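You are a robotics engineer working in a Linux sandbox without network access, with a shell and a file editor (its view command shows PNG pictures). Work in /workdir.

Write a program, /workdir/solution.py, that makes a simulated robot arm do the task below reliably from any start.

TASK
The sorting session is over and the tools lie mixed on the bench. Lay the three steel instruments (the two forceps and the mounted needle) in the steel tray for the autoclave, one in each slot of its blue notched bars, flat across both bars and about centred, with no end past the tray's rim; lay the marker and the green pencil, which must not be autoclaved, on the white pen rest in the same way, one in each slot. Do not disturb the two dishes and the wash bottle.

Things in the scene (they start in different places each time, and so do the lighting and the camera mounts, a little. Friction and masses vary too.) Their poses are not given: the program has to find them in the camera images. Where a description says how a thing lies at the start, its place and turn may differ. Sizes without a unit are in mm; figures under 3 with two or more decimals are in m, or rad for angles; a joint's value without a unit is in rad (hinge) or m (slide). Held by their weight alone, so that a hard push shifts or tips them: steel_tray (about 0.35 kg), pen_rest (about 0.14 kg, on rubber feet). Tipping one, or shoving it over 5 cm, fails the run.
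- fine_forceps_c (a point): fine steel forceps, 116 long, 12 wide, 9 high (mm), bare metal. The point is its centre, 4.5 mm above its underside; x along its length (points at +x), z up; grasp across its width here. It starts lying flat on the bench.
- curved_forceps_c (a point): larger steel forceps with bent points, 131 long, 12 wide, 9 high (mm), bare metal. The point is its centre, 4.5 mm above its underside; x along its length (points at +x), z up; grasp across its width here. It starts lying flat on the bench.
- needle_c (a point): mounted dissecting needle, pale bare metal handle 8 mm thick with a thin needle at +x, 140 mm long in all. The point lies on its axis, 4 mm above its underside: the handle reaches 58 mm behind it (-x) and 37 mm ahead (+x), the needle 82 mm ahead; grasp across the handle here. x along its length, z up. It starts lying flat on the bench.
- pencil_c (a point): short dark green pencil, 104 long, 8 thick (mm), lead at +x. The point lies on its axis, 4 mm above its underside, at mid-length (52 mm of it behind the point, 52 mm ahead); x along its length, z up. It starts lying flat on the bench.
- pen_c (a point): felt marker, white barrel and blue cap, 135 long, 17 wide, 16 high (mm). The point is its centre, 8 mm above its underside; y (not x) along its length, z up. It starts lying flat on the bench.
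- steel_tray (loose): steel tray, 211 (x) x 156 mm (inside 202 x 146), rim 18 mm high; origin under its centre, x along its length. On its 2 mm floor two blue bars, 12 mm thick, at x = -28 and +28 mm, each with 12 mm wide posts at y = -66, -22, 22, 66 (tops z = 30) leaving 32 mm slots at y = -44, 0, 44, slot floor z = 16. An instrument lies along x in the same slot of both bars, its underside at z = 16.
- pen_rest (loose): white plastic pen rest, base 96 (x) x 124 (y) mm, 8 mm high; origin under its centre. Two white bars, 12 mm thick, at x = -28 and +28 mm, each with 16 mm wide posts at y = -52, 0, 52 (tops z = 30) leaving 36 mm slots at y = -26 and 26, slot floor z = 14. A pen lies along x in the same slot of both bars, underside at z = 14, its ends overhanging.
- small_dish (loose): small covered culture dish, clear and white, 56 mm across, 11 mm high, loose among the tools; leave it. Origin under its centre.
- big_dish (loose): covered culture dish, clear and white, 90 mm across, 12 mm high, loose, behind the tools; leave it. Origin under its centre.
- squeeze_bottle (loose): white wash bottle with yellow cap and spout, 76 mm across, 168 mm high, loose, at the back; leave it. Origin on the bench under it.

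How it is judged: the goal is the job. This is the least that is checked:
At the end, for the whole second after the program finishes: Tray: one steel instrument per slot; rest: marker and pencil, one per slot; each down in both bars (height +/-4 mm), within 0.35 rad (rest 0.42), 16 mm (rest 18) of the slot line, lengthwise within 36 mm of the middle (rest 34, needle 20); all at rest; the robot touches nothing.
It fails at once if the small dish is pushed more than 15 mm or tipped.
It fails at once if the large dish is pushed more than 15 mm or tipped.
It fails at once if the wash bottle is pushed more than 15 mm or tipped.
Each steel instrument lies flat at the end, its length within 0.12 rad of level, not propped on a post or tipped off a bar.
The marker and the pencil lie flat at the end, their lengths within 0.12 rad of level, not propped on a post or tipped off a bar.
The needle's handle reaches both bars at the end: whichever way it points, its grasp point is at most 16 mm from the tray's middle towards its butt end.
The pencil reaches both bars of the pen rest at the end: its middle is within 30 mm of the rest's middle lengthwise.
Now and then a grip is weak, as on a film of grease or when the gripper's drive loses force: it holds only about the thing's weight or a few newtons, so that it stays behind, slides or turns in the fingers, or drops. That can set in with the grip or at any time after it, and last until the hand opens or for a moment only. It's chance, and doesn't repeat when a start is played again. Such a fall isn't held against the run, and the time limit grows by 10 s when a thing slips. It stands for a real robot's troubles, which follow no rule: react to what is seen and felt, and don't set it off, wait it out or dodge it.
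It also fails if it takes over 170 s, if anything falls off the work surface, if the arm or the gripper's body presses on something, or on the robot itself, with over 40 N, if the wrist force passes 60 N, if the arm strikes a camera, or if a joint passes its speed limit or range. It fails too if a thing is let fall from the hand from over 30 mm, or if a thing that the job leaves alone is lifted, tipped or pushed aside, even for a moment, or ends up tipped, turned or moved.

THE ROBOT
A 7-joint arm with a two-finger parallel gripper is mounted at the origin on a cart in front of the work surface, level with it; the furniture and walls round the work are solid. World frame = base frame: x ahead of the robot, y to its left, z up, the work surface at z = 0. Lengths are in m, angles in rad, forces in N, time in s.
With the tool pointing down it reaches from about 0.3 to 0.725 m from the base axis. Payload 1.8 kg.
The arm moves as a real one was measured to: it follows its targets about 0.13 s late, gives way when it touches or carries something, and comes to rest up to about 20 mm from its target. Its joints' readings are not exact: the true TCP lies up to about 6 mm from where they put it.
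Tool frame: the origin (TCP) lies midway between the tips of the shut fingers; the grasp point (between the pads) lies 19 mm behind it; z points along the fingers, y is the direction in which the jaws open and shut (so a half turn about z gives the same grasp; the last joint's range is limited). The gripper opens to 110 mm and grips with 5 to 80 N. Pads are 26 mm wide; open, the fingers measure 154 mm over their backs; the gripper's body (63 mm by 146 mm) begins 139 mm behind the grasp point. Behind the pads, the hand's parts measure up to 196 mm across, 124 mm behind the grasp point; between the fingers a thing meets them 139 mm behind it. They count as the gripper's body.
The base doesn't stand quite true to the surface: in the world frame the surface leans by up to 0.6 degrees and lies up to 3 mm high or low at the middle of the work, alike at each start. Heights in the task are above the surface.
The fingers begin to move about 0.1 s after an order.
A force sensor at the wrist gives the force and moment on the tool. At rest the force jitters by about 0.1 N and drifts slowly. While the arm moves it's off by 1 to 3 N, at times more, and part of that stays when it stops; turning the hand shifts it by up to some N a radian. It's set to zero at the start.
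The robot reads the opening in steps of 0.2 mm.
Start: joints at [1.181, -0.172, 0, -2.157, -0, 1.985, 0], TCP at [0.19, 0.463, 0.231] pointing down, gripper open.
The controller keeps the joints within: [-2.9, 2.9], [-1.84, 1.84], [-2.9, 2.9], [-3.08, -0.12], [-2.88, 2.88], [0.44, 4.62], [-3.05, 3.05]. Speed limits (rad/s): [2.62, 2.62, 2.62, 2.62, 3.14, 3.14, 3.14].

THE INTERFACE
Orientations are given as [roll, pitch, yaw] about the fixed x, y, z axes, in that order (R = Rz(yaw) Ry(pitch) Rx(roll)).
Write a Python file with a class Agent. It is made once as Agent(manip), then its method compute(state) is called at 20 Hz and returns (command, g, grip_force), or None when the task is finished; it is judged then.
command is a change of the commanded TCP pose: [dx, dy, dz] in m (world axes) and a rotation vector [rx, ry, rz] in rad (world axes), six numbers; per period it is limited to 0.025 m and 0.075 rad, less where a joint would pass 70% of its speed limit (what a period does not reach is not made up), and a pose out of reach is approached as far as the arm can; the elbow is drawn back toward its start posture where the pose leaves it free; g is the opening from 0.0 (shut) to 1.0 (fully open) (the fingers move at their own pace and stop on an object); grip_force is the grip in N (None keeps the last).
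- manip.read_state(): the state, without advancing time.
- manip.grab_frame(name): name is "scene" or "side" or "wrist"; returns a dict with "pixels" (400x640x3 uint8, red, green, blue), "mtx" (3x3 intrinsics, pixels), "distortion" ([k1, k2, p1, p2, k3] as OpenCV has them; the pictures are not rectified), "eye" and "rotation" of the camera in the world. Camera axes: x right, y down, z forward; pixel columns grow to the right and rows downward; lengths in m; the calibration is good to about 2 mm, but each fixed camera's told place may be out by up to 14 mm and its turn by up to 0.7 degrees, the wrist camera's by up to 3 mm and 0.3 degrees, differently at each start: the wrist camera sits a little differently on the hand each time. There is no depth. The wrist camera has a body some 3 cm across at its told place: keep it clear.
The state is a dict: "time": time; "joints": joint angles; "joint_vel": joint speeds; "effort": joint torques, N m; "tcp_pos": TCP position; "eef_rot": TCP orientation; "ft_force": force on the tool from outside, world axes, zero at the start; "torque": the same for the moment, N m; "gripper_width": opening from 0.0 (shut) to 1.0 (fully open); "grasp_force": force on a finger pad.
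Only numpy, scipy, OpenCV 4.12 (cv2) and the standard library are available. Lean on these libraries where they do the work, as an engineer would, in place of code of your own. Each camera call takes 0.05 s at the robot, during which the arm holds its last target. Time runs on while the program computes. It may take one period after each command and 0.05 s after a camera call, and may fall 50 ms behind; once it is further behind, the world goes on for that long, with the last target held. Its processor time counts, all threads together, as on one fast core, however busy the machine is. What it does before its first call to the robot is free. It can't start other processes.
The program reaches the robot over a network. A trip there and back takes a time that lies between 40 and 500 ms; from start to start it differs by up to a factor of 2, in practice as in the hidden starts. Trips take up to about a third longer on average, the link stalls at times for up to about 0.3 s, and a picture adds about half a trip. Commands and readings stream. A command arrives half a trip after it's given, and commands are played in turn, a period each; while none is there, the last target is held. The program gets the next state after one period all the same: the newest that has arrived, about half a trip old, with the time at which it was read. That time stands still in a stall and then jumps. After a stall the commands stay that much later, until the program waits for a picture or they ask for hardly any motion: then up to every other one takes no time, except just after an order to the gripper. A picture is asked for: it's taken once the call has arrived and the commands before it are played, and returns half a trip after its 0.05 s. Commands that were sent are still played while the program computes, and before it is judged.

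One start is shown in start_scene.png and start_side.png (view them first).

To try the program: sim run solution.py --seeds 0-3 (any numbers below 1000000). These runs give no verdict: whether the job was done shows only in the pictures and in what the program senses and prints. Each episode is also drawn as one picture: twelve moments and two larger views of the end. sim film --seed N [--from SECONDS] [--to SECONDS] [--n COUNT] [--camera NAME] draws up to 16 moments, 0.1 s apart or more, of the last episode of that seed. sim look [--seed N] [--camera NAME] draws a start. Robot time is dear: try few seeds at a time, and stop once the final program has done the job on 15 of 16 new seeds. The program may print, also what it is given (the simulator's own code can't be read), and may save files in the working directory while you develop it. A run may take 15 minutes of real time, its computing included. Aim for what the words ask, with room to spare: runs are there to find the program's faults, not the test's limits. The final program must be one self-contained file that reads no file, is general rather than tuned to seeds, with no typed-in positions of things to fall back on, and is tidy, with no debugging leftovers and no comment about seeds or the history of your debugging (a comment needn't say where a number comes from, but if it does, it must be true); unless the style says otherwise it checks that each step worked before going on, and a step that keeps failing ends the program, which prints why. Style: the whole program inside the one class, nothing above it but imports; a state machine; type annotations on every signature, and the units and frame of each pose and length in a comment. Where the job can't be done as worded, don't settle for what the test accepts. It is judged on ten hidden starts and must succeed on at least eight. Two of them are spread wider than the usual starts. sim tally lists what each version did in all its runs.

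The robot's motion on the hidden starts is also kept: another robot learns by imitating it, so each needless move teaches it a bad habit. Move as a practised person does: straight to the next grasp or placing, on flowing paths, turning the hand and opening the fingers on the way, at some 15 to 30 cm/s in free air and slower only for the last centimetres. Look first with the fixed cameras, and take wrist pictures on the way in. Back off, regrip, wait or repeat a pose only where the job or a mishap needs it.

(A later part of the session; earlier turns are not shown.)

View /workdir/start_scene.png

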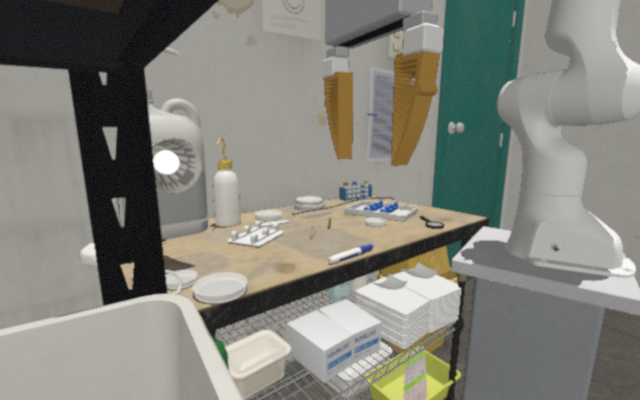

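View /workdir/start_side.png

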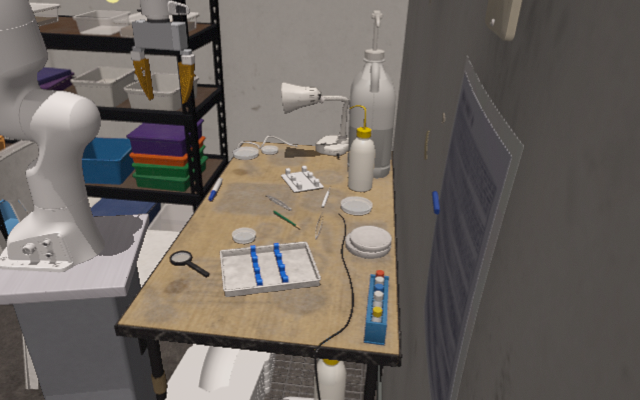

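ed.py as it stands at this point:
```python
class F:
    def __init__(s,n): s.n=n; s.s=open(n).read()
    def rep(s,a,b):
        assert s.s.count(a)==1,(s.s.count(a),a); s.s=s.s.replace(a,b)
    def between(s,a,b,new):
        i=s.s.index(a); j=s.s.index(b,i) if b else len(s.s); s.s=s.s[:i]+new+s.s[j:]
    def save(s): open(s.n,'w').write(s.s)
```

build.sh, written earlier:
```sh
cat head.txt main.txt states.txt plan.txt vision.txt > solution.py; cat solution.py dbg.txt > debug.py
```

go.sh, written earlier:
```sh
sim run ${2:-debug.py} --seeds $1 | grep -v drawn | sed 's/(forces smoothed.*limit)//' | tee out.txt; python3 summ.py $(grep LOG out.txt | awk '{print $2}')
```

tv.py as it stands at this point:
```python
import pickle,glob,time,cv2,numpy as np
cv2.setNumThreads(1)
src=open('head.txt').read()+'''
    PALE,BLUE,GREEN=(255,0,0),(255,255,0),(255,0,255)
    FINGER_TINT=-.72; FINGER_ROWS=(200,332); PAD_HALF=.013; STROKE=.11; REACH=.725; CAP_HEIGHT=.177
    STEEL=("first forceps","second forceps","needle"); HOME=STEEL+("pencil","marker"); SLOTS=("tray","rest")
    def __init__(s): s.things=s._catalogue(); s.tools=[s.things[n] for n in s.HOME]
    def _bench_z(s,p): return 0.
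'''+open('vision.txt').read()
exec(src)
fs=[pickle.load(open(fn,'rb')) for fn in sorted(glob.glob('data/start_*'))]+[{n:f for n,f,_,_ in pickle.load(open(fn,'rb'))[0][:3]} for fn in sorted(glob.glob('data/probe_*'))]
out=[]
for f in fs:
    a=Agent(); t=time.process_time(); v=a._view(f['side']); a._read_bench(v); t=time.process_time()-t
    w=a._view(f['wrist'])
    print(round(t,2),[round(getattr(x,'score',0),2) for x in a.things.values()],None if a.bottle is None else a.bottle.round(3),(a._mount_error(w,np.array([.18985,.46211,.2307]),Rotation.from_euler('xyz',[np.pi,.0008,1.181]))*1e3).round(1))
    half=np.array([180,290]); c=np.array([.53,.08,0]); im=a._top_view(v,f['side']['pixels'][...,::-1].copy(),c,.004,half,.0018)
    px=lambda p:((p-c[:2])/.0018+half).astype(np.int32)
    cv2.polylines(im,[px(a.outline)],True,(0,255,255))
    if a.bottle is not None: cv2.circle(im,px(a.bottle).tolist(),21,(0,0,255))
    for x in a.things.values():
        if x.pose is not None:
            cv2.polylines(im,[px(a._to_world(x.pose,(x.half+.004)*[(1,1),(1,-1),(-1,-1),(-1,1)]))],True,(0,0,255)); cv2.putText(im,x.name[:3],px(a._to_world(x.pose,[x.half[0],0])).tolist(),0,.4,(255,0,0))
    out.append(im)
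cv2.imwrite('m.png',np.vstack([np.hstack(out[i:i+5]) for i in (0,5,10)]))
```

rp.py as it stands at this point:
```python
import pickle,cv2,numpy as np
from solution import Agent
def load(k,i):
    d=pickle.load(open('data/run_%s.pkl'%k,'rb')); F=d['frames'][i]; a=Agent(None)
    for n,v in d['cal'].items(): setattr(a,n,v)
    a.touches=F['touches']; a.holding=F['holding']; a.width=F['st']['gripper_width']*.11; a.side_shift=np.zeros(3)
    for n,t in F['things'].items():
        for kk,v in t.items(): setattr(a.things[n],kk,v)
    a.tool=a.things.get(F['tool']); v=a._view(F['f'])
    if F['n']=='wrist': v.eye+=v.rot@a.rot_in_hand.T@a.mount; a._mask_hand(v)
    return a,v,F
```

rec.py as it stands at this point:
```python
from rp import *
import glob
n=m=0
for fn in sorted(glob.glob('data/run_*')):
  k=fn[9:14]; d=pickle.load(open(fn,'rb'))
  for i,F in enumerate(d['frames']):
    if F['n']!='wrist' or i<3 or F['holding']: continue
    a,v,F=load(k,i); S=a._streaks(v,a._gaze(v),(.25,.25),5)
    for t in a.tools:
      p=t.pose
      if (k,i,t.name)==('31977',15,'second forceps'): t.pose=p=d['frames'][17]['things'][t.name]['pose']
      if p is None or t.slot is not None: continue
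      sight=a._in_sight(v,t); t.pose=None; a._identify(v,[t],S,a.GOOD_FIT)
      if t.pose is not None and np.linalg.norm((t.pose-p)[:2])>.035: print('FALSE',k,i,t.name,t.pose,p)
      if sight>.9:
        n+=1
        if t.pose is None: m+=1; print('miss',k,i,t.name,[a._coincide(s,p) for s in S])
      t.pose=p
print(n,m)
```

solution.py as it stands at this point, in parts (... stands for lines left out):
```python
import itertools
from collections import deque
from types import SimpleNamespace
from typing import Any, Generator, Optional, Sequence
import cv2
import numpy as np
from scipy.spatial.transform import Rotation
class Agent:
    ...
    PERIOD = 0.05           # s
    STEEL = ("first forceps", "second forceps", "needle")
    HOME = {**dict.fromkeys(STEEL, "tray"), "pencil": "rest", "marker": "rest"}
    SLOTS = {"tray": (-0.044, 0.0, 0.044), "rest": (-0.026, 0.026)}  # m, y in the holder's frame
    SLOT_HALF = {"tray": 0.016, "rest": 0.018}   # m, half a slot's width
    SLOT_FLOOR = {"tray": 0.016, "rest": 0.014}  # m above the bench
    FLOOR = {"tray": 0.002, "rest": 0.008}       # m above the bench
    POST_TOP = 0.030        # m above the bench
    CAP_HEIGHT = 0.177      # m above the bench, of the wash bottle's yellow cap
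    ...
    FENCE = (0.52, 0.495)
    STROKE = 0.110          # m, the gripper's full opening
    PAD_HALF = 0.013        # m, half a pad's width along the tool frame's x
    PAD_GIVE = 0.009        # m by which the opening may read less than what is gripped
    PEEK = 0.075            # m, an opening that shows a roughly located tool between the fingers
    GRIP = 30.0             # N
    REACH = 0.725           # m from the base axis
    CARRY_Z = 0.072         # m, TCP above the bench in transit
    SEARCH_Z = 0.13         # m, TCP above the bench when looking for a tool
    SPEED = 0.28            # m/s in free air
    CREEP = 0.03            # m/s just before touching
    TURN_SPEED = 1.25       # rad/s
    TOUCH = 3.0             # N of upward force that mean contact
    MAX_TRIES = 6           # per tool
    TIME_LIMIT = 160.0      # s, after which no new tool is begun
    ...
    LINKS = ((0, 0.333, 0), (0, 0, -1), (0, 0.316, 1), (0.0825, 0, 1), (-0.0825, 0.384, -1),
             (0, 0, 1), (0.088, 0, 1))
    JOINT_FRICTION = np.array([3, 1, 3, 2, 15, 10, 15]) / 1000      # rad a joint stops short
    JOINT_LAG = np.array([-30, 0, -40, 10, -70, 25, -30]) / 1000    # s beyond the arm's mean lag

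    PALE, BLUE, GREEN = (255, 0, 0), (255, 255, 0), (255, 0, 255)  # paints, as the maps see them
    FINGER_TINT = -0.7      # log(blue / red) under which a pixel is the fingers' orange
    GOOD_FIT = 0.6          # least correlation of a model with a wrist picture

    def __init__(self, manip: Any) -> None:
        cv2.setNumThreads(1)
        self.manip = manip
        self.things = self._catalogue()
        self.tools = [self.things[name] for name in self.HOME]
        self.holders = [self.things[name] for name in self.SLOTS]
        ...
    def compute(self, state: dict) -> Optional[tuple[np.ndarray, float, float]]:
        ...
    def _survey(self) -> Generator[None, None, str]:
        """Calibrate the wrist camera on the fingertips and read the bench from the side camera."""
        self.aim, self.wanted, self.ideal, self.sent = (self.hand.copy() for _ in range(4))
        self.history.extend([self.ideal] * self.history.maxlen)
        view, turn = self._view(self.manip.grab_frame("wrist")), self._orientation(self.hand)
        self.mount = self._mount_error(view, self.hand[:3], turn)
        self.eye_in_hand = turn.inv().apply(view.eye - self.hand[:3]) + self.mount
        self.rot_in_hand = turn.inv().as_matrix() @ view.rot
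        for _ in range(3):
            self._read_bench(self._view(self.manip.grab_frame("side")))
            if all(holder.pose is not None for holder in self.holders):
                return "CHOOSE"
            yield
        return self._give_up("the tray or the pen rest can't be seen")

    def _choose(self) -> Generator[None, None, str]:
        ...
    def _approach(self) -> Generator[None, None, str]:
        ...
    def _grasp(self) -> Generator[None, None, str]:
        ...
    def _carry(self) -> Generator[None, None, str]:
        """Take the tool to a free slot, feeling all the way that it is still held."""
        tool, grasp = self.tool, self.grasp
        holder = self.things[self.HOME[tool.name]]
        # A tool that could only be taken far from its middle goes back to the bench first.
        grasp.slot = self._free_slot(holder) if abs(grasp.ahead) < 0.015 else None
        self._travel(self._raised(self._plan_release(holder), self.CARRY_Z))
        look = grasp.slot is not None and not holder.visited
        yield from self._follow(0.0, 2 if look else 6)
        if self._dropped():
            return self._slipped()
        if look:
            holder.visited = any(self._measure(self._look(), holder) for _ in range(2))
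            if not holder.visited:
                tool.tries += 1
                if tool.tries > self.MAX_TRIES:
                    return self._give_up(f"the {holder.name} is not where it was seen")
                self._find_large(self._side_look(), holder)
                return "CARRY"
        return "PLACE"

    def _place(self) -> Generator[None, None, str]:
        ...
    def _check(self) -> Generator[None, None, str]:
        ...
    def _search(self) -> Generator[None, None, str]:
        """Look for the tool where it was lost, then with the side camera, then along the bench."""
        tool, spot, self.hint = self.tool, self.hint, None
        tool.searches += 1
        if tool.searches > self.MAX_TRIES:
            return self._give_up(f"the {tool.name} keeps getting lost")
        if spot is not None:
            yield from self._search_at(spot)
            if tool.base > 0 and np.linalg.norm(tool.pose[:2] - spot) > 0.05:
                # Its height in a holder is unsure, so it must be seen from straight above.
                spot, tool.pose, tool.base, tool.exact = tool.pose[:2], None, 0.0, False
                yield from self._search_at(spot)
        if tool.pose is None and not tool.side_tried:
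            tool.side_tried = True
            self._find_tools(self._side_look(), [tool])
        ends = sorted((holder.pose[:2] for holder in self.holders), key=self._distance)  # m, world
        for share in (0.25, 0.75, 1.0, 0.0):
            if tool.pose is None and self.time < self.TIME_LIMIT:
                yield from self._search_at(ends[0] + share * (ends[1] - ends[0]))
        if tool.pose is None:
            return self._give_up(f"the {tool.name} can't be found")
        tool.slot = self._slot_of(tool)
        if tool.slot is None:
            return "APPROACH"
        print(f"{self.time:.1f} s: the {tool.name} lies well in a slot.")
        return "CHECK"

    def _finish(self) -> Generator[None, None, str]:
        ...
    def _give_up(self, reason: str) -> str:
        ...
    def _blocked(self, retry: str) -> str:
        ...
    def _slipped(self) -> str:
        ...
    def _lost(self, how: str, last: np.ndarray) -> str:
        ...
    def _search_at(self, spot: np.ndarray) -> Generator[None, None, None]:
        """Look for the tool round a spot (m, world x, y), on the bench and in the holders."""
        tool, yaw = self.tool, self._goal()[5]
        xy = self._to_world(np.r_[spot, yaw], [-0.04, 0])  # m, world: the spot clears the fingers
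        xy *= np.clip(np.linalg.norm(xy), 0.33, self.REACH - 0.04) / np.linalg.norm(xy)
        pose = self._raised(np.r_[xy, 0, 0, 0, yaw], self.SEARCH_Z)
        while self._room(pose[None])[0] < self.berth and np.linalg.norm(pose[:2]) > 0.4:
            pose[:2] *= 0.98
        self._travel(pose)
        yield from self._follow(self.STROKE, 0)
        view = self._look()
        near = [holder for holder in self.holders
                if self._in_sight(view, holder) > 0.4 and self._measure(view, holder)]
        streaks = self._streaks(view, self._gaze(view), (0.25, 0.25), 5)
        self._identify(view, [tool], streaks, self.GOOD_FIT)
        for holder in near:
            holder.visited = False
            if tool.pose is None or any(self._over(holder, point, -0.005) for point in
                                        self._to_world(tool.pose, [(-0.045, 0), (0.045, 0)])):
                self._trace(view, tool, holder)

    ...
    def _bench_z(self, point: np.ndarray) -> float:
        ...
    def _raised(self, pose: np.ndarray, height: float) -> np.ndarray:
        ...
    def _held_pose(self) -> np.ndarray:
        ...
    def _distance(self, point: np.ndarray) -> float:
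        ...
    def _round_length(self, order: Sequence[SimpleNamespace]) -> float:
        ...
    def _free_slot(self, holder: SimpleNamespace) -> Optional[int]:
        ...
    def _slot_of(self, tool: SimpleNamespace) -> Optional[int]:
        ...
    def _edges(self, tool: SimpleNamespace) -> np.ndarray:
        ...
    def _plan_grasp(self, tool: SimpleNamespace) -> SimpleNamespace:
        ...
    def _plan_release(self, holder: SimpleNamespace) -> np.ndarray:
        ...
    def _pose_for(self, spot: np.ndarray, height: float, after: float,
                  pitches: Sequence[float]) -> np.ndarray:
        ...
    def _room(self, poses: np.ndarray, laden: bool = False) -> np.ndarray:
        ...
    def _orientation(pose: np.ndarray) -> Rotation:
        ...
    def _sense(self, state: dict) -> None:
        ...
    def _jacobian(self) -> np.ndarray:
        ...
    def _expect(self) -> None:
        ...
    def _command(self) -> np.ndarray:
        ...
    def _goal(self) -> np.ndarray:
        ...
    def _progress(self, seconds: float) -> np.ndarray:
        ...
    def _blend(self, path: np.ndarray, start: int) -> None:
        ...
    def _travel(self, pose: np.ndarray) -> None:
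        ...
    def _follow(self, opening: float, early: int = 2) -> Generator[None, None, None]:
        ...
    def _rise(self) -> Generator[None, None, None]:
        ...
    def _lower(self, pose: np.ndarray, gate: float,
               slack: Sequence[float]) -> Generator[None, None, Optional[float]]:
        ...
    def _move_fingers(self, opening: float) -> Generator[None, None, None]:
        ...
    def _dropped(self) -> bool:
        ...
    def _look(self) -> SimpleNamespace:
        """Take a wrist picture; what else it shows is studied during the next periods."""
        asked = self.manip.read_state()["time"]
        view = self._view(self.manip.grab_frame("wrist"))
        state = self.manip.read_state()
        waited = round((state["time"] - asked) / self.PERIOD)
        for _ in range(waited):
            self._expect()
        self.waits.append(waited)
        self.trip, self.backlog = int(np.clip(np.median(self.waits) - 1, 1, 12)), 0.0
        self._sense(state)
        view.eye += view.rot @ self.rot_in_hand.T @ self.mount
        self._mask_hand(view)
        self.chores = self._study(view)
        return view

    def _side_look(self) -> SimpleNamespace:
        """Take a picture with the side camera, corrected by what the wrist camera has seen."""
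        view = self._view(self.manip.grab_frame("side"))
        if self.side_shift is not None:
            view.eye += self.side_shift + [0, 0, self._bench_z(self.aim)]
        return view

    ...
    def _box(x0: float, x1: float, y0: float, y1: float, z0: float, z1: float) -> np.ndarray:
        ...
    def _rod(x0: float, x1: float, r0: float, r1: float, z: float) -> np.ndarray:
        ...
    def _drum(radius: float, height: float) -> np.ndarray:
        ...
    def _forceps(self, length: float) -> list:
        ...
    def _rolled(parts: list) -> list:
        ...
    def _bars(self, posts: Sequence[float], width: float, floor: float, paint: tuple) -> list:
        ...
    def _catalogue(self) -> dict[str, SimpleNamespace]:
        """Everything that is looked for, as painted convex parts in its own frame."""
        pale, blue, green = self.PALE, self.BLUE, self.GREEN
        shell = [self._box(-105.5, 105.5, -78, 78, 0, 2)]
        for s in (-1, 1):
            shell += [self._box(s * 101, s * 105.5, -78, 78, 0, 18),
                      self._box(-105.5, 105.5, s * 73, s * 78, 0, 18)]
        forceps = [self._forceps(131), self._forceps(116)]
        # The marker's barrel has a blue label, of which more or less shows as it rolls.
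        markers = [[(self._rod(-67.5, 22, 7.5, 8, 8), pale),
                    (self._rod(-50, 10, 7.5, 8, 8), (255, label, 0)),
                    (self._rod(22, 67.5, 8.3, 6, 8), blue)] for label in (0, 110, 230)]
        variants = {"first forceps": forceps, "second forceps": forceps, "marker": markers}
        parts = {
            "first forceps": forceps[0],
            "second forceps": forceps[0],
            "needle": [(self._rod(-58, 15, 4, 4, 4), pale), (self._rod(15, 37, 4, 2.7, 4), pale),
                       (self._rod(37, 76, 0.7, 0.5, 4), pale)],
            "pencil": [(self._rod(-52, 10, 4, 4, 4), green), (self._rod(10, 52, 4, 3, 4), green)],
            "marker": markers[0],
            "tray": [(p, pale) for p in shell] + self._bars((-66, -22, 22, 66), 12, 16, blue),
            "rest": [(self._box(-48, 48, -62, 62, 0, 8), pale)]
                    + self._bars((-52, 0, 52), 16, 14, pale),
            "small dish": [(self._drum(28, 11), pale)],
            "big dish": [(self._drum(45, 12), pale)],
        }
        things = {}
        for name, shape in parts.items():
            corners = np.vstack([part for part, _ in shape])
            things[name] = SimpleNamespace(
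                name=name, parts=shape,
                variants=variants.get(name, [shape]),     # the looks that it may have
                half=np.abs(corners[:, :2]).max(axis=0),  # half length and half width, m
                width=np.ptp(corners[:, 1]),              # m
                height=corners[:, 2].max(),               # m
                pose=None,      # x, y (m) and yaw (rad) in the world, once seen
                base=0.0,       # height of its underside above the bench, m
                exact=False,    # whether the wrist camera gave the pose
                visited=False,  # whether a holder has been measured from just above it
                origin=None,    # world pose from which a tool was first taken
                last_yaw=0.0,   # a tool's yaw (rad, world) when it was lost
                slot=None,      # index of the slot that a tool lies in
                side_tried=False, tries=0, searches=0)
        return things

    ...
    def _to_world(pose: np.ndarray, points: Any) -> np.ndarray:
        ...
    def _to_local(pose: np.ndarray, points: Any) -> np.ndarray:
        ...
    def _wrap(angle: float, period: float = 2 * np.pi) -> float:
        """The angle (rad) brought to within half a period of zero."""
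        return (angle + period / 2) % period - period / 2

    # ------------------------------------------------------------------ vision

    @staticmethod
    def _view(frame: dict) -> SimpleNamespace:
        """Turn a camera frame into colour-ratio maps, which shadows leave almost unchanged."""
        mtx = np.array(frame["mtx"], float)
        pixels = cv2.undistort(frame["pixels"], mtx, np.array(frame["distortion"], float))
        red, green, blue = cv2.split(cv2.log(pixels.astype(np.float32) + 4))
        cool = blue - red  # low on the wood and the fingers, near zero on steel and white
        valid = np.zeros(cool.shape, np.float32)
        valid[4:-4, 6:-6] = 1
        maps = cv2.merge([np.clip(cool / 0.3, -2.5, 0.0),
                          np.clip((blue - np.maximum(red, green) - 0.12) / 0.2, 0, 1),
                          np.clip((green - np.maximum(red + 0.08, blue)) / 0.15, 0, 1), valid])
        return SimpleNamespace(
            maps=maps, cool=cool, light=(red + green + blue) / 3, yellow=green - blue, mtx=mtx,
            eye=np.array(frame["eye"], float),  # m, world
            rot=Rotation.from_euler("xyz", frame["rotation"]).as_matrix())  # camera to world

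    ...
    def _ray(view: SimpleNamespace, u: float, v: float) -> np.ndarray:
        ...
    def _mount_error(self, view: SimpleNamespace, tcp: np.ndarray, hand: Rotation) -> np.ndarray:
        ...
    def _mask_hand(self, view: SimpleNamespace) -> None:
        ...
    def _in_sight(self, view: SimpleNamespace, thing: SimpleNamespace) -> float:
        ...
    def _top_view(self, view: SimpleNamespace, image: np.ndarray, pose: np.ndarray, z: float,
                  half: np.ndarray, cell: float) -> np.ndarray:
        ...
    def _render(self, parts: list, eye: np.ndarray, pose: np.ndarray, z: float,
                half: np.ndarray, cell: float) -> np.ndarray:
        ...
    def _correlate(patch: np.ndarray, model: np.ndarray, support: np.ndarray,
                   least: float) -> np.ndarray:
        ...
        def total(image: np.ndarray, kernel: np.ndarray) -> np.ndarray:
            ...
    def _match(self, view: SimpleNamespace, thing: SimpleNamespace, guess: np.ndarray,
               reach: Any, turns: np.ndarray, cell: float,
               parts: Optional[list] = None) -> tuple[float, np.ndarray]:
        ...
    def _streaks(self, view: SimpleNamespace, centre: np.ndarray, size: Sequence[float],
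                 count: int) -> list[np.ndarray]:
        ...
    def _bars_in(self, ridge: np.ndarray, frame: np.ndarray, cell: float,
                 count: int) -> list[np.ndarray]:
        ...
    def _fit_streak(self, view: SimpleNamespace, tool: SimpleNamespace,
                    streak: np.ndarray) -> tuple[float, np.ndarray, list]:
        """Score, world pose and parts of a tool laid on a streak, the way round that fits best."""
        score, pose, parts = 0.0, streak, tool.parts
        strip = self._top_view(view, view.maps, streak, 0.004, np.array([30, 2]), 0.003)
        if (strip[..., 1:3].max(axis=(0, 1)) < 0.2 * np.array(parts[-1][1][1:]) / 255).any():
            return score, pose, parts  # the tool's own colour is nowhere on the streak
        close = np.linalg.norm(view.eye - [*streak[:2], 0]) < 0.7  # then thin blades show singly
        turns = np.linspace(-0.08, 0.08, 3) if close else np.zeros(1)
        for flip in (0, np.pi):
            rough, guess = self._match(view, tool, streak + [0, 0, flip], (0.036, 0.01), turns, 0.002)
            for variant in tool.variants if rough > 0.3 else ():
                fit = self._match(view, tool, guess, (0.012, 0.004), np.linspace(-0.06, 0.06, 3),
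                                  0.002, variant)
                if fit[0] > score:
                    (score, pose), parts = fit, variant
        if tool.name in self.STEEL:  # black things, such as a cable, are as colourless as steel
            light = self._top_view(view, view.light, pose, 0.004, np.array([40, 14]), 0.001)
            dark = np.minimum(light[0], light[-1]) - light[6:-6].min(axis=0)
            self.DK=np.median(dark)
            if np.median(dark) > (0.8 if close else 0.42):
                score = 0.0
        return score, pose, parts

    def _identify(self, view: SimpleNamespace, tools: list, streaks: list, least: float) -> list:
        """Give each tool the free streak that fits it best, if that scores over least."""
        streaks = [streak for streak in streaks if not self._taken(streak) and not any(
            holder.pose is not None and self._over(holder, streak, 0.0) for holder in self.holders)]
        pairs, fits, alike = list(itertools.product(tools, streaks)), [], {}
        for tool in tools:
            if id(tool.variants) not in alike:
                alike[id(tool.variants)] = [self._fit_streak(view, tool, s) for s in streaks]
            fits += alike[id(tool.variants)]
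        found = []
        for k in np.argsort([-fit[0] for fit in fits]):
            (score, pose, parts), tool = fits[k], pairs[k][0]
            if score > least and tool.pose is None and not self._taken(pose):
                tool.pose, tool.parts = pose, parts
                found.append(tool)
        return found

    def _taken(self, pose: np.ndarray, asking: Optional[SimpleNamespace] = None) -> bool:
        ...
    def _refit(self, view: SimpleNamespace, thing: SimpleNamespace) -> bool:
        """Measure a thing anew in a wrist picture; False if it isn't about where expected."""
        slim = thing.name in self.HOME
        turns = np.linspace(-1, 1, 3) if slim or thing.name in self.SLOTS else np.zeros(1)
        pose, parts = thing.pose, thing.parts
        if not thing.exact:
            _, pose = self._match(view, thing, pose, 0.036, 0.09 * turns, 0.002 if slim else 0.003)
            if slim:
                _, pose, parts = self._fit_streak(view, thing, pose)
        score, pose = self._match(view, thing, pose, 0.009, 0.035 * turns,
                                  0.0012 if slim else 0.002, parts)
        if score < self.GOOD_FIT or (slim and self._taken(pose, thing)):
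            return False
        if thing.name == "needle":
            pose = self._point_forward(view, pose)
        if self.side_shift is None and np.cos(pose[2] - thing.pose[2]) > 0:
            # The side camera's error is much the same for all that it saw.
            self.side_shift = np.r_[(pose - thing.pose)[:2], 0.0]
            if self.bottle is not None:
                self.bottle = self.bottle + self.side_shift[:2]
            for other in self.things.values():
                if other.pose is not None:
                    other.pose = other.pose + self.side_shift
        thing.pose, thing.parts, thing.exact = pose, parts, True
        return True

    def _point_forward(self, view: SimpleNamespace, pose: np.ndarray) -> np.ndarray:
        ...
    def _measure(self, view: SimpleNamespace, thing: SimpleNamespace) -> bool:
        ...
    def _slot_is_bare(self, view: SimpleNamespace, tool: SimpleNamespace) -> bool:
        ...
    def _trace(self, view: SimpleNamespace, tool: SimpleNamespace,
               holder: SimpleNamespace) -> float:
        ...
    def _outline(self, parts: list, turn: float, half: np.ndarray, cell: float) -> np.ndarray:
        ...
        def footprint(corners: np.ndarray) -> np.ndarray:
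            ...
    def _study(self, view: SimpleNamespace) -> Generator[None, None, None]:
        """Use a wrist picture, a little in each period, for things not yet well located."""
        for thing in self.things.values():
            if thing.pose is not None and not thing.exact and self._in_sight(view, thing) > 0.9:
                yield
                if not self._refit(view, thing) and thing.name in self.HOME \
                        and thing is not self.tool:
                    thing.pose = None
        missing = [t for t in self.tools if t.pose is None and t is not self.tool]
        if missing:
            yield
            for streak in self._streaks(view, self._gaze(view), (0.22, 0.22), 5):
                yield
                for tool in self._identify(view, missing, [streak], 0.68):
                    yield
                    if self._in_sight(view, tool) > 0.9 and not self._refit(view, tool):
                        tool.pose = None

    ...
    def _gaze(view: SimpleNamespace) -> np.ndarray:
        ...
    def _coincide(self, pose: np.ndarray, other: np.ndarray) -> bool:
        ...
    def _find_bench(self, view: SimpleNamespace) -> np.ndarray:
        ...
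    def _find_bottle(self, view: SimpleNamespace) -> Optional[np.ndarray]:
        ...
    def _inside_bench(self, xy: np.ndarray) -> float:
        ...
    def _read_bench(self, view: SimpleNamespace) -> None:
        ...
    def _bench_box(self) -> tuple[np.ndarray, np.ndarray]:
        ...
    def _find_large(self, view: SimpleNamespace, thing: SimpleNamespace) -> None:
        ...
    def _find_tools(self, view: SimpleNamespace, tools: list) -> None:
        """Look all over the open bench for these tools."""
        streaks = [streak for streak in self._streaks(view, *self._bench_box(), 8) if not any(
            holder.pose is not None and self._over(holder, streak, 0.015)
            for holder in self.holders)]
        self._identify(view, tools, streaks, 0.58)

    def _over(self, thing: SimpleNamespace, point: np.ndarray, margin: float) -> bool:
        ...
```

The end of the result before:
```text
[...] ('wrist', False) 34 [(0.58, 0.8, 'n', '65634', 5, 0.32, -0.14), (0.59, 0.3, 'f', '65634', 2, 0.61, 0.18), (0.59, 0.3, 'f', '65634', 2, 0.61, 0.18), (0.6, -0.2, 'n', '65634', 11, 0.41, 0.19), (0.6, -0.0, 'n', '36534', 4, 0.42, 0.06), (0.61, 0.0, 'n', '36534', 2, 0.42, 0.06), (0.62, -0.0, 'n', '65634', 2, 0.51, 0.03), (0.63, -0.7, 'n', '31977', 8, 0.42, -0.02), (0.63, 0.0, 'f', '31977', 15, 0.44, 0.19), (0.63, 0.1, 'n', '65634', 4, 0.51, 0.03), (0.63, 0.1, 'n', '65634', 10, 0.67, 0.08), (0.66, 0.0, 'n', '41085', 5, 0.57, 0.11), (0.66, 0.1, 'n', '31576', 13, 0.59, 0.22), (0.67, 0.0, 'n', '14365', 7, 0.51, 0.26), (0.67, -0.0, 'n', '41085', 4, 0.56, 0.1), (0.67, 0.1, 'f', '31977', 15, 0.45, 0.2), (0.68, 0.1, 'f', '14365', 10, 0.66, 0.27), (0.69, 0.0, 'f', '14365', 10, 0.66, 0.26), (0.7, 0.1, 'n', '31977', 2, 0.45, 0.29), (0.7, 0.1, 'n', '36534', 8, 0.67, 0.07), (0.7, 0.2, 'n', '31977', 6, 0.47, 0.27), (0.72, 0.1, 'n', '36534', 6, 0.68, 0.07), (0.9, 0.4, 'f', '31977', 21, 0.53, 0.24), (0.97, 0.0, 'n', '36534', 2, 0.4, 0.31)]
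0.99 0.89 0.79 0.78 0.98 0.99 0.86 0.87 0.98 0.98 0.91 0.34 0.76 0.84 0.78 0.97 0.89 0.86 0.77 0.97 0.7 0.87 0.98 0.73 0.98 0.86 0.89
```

```bash
cd /workdir; python3 - <<'E'
from ed import F
f=F('vision.txt')
f.between("        close = np.linalg.norm","    def _identify",'''        # From close by, thin blades show singly and call for a finer search.
        rough_turns, turn, cell = ((np.linspace(-0.08, 0.08, 3), 0.03, 0.0014) if view.close
                                   else (np.zeros(1), 0.06, 0.002))  # rad, rad, m
        for flip in (0, np.pi):
            rough, guess = self._match(view, tool, streak + [0, 0, flip], (0.036, 0.01),
                                       rough_turns, 0.002)
            for variant in tool.variants if rough > 0.3 else ():
                fit = self._match(view, tool, guess, (0.012, 0.004), np.linspace(-turn, turn, 3),
                                  cell, variant)
                if fit[0] > score:
                    (score, pose), parts = fit, variant
        return (0.0 if self._too_dark(view, tool, pose) else score), pose, parts

    def _too_dark(self, view: SimpleNamespace, tool: SimpleNamespace, pose: np.ndarray) -> bool:
        """Whether what was taken for steel at a world pose is black, like a cable."""
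        light = self._top_view(view, view.light, pose, 0.004, np.array([40, 14]), 0.001)
        dark = np.minimum(light[0], light[-1]) - light[6:-6].min(axis=0)
        return tool.name in self.STEEL and np.median(dark) > (0.9 if view.close else 0.42)

''')
f.rep("streaks: list, least: float)","streaks: list)")
f.rep("if that scores over least.","if well enough; returns those found.")
f.rep("            if score > least and tool.pose","            least = self.NEEDLE_FIT if tool.name == \"needle\" else self.GOOD_FIT\n            if score > least and tool.pose")
f.rep("[streak], 0.68)","[streak])"); f.rep("streaks, 0.58)","streaks)")
f.rep("if score < self.GOOD_FIT or (slim and self._taken(pose, thing)):","if score < self.GOOD_FIT or (slim and self._taken(pose, thing)) \\\n                or self._too_dark(view, thing, pose):")
f.rep("            eye=np.array(frame","            close=close,\n            eye=np.array(frame")
f.rep("def _view(frame: dict)","def _view(frame: dict, close: bool)")
f.rep('''which shadows leave almost unchanged."""''','''which shadows leave almost unchanged.

        close tells a wrist picture from one taken by a fixed camera.
        """''')
f.rep("for label in (0, 110, 230)","for label in (110, 0, 230)")
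f.rep("rough_turns, 0.002)","rough_turns, 0.002, tool.variants[0])")
f.save()
f=F('states.txt'); f.rep(", streaks, self.GOOD_FIT)",", streaks)")
f.rep('''        view, turn = self._view(self.manip.grab_frame("wrist")), self._orientation(self.hand)
''','''        view = self._view(self.manip.grab_frame("wrist"), close=True)
        turn = self._orientation(self.hand)
''')
f.rep('self._view(self.manip.grab_frame("side"))','self._side_look()'); f.save()
f=F('plan.txt'); f.rep('grab_frame("wrist"))','grab_frame("wrist"), close=True)'); f.rep('grab_frame("side"))','grab_frame("side"), close=False)'); f.save()
f=F('main.txt'); f.rep("with a wrist picture\n","with a picture\n    NEEDLE_FIT = 0.76       # more for first spotting the needle, which many pale edges resemble\n"); f.save()
f=F('rp.py'); f.rep("a._view(F['f'])","a._view(F['f'],F['n']=='wrist')"); f.save()
f=F('tv.py'); f.between("src=open","fs=[","from solution import *\n"); f.rep("Agent()","Agent(None)"); f.rep("_view(f['side'])","_view(f['side'],False)"); f.rep("f['wrist'])","f['wrist'],True)"); f.rep("round(getattr(x,'score',0),2)","int(x.pose is not None)"); f.save()
E
sed -i 's/,a.GOOD_FIT)/)/' rec.py; sh build.sh; python3 rec.py; python3 tv.py; cp m.png m3.png; sh go.sh 7-11
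```

View /workdir/m3.png

View /workdir/m.png

```text
miss 79932 8 first forceps [np.False_, np.False_, np.False_, np.False_, np.False_]
51 1
1.45 [1, 1, 1, 1, 1, 1, 1, 1, 1] [0.742 0.218] [-0.2  0.3  0. ]
1.32 [1, 1, 1, 1, 1, 1, 1, 1, 1] [0.739 0.371] [ 3.  -1.4  0. ]
1.22 [1, 1, 1, 1, 1, 1, 1, 1, 1] [0.769 0.298] [ 2.2 -0.6  0. ]
1.17 [1, 1, 1, 1, 1, 1, 1, 1, 1] [0.697 0.252] [1.4 0.4 0. ]
1.31 [1, 0, 1, 1, 1, 1, 1, 1, 1] [0.752 0.313] [-1.3 -0.7  0. ]
1.43 [1, 1, 1, 1, 1, 1, 1, 1, 1] [0.778 0.252] [2.2 0.9 0. ]
1.37 [1, 1, 1, 1, 1, 1, 1, 1, 1] [0.783 0.294] [2.5 2.  0. ]
1.51 [1, 1, 1, 1, 1, 1, 1, 1, 1] [0.727 0.347] [ 2.5 -0.8  0. ]
1.28 [1, 1, 1, 1, 1, 1, 1, 1, 1] [0.738 0.299] [0. 0. 0.]
1.33 [1, 0, 1, 1, 1, 1, 1, 1, 1] [0.74  0.272] [0.8 0.9 0. ]
1.42 [1, 0, 1, 1, 1, 1, 1, 1, 1] [0.783 0.264] [ 1.4 -1.8  0. ]
1.47 [1, 0, 1, 1, 1, 1, 1, 1, 1] [0.731 0.354] [1.6 0.7 0. ]
1.47 [1, 1, 1, 1, 1, 1, 1, 1, 1] [0.742 0.248] [ 3.3 -0.3  0. ]
1.2 [1, 0, 1, 1, 1, 1, 1, 1, 1] [0.78  0.286] [ 3.  -0.6  0. ]
1.31 [1, 1, 1, 1, 1, 1, 1, 1, 1] [0.75  0.223] [2.7 2.3 0. ]
seed 7: ran (43.2 s, 1.36 s of it while the program computed)
  peaks : {'wrist_N': 15.81, 'joint_speed': 0.5}
  printed:
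    All five tools lie in their slots.
    LOG 93729
seed 8: ran (42.47 s, 1.33 s of it while the program computed)
  peaks : {'wrist_N': 13.19, 'joint_speed': 0.35}
  printed:
    All five tools lie in their slots.
    LOG 42273
seed 9: ran (41.81 s, 1.39 s of it while the program computed)
  peaks : {'wrist_N': 12.59, 'joint_speed': 0.42}
  printed:
    All five tools lie in their slots.
    LOG 80481
seed 10: ran (39.33 s, 1.14 s of it while the program computed)
  peaks : {'wrist_N': 11.23, 'joint_speed': 0.41}
  printed:
    All five tools lie in their slots.
    LOG 51436
seed 11: ran (48.69 s, 1.4 s of it while the program computed)
  peaks : {'wrist_N': 12.47, 'joint_speed': 0.43}
  printed:
    All five tools lie in their slots.
    LOG 22140
5 run
== 93729
nee:0.92 sma:0.95 tra:0.97 pen:0.98 fir:0.88 res:0.96 mar:0.92 res:0.87 sec:0.77 fir:0.84 tra:0.96
3.2[-4.3 1.7] 0.2[ 1.7 -0.3] -0.9[-3.7 0.7] 1.8[ 0.7 -0.5] lean=0.15 -1.3[-1.3 2.3] 0.9[ 1.1 -1.2] -1.0[-0.3 -4.7] 0.0[-1.4 0.9] -0.8[0.3 1.7] -0.6[-0.8 -0.4]
== 42273
pen:0.97 fir:0.90 sma:0.97 res:0.96 nee:0.98 mar:0.95 res:0.86 nee:0.96 tra:0.91 sec:0.83 big:0.99 fir:0.54! fir:0.63 tra:0.91
3.6[-1.1 -2.2] 0.0[-1.8 2.9] -3.0[1.8 1.6] 0.2[0.1 3.3] -0.9[ 1.2 -0.9] -0.5[ 6.9 -0.2] -1.2[0.1 0.5] -2.7[-0.7 -6.4] -0.7[-0.8 -0.7] -1.0[1.4 0.9]
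== 80481
sec:0.76 fir:0.69 tra:0.97 pen:0.94 res:0.97 mar:0.94 big:0.97 res:0.92 fir:0.41! fir:0.54! fir:0.68 sma:0.97 nee:0.98 tra:0.91
3.3[-5. -1.5] 0.4[-0.8 1.7] -0.8[ 0.9 -1.4] 0.9[0.1 0.2] -0.8[ 1.4 -0.4] 0.7[-0.3 -0.1] -0.0[-3.7 -1.7] -0.2[ 1.4 -3. ] -0.4[-3.2 3.5] 1.1[-0.1 -1.7]
== 51436
mar:0.97 res:0.96 fir:0.92 nee:0.98 tra:0.93 pen:0.98 sma:0.97 pen:0.56! pen:0.69 pen:0.97 res:0.89 sec:0.93 nee:0.91 nee:0.98 tra:0.92
3.7[-0.9 1.6] 0.3[ 0.9 -1.6] -0.7[ 0.3 -2.1] 0.3[ 4.1 -0.3] -0.7[-1.9 0.2] 0.4[-1. 1.1] -0.3[-1.3 3.3] -0.4[4.1 2.7] -0.3[-3.9 -3.6] 0.1[ 3.7 -0.9]
== 22140
nee:0.95 sma:0.94 nee:0.98 sec:0.90 tra:0.96 pen:0.95 sec:0.73 pen:0.75 pen:0.98 res:0.98 mar:0.96 res:0.89 fir:0.85 tra:0.94
2.8[ 4.5 -0.3] 0.0[2.7 0.9] -0.4[2.9 0.4] 2.4[-1. 3.8] lean=0.35 -0.5[ 2.7 -0.4] -0.8[-1.3 2.5] lean=0.10 -0.5[ 0.4 -3.6] -6.2[ 1.8 -0.9] -0.0[0.1 4.4] 0.4[ 1.4 -1.9] -1.2[ 2.3 -0.7] -0.2[ 2.9 -0.4]
```

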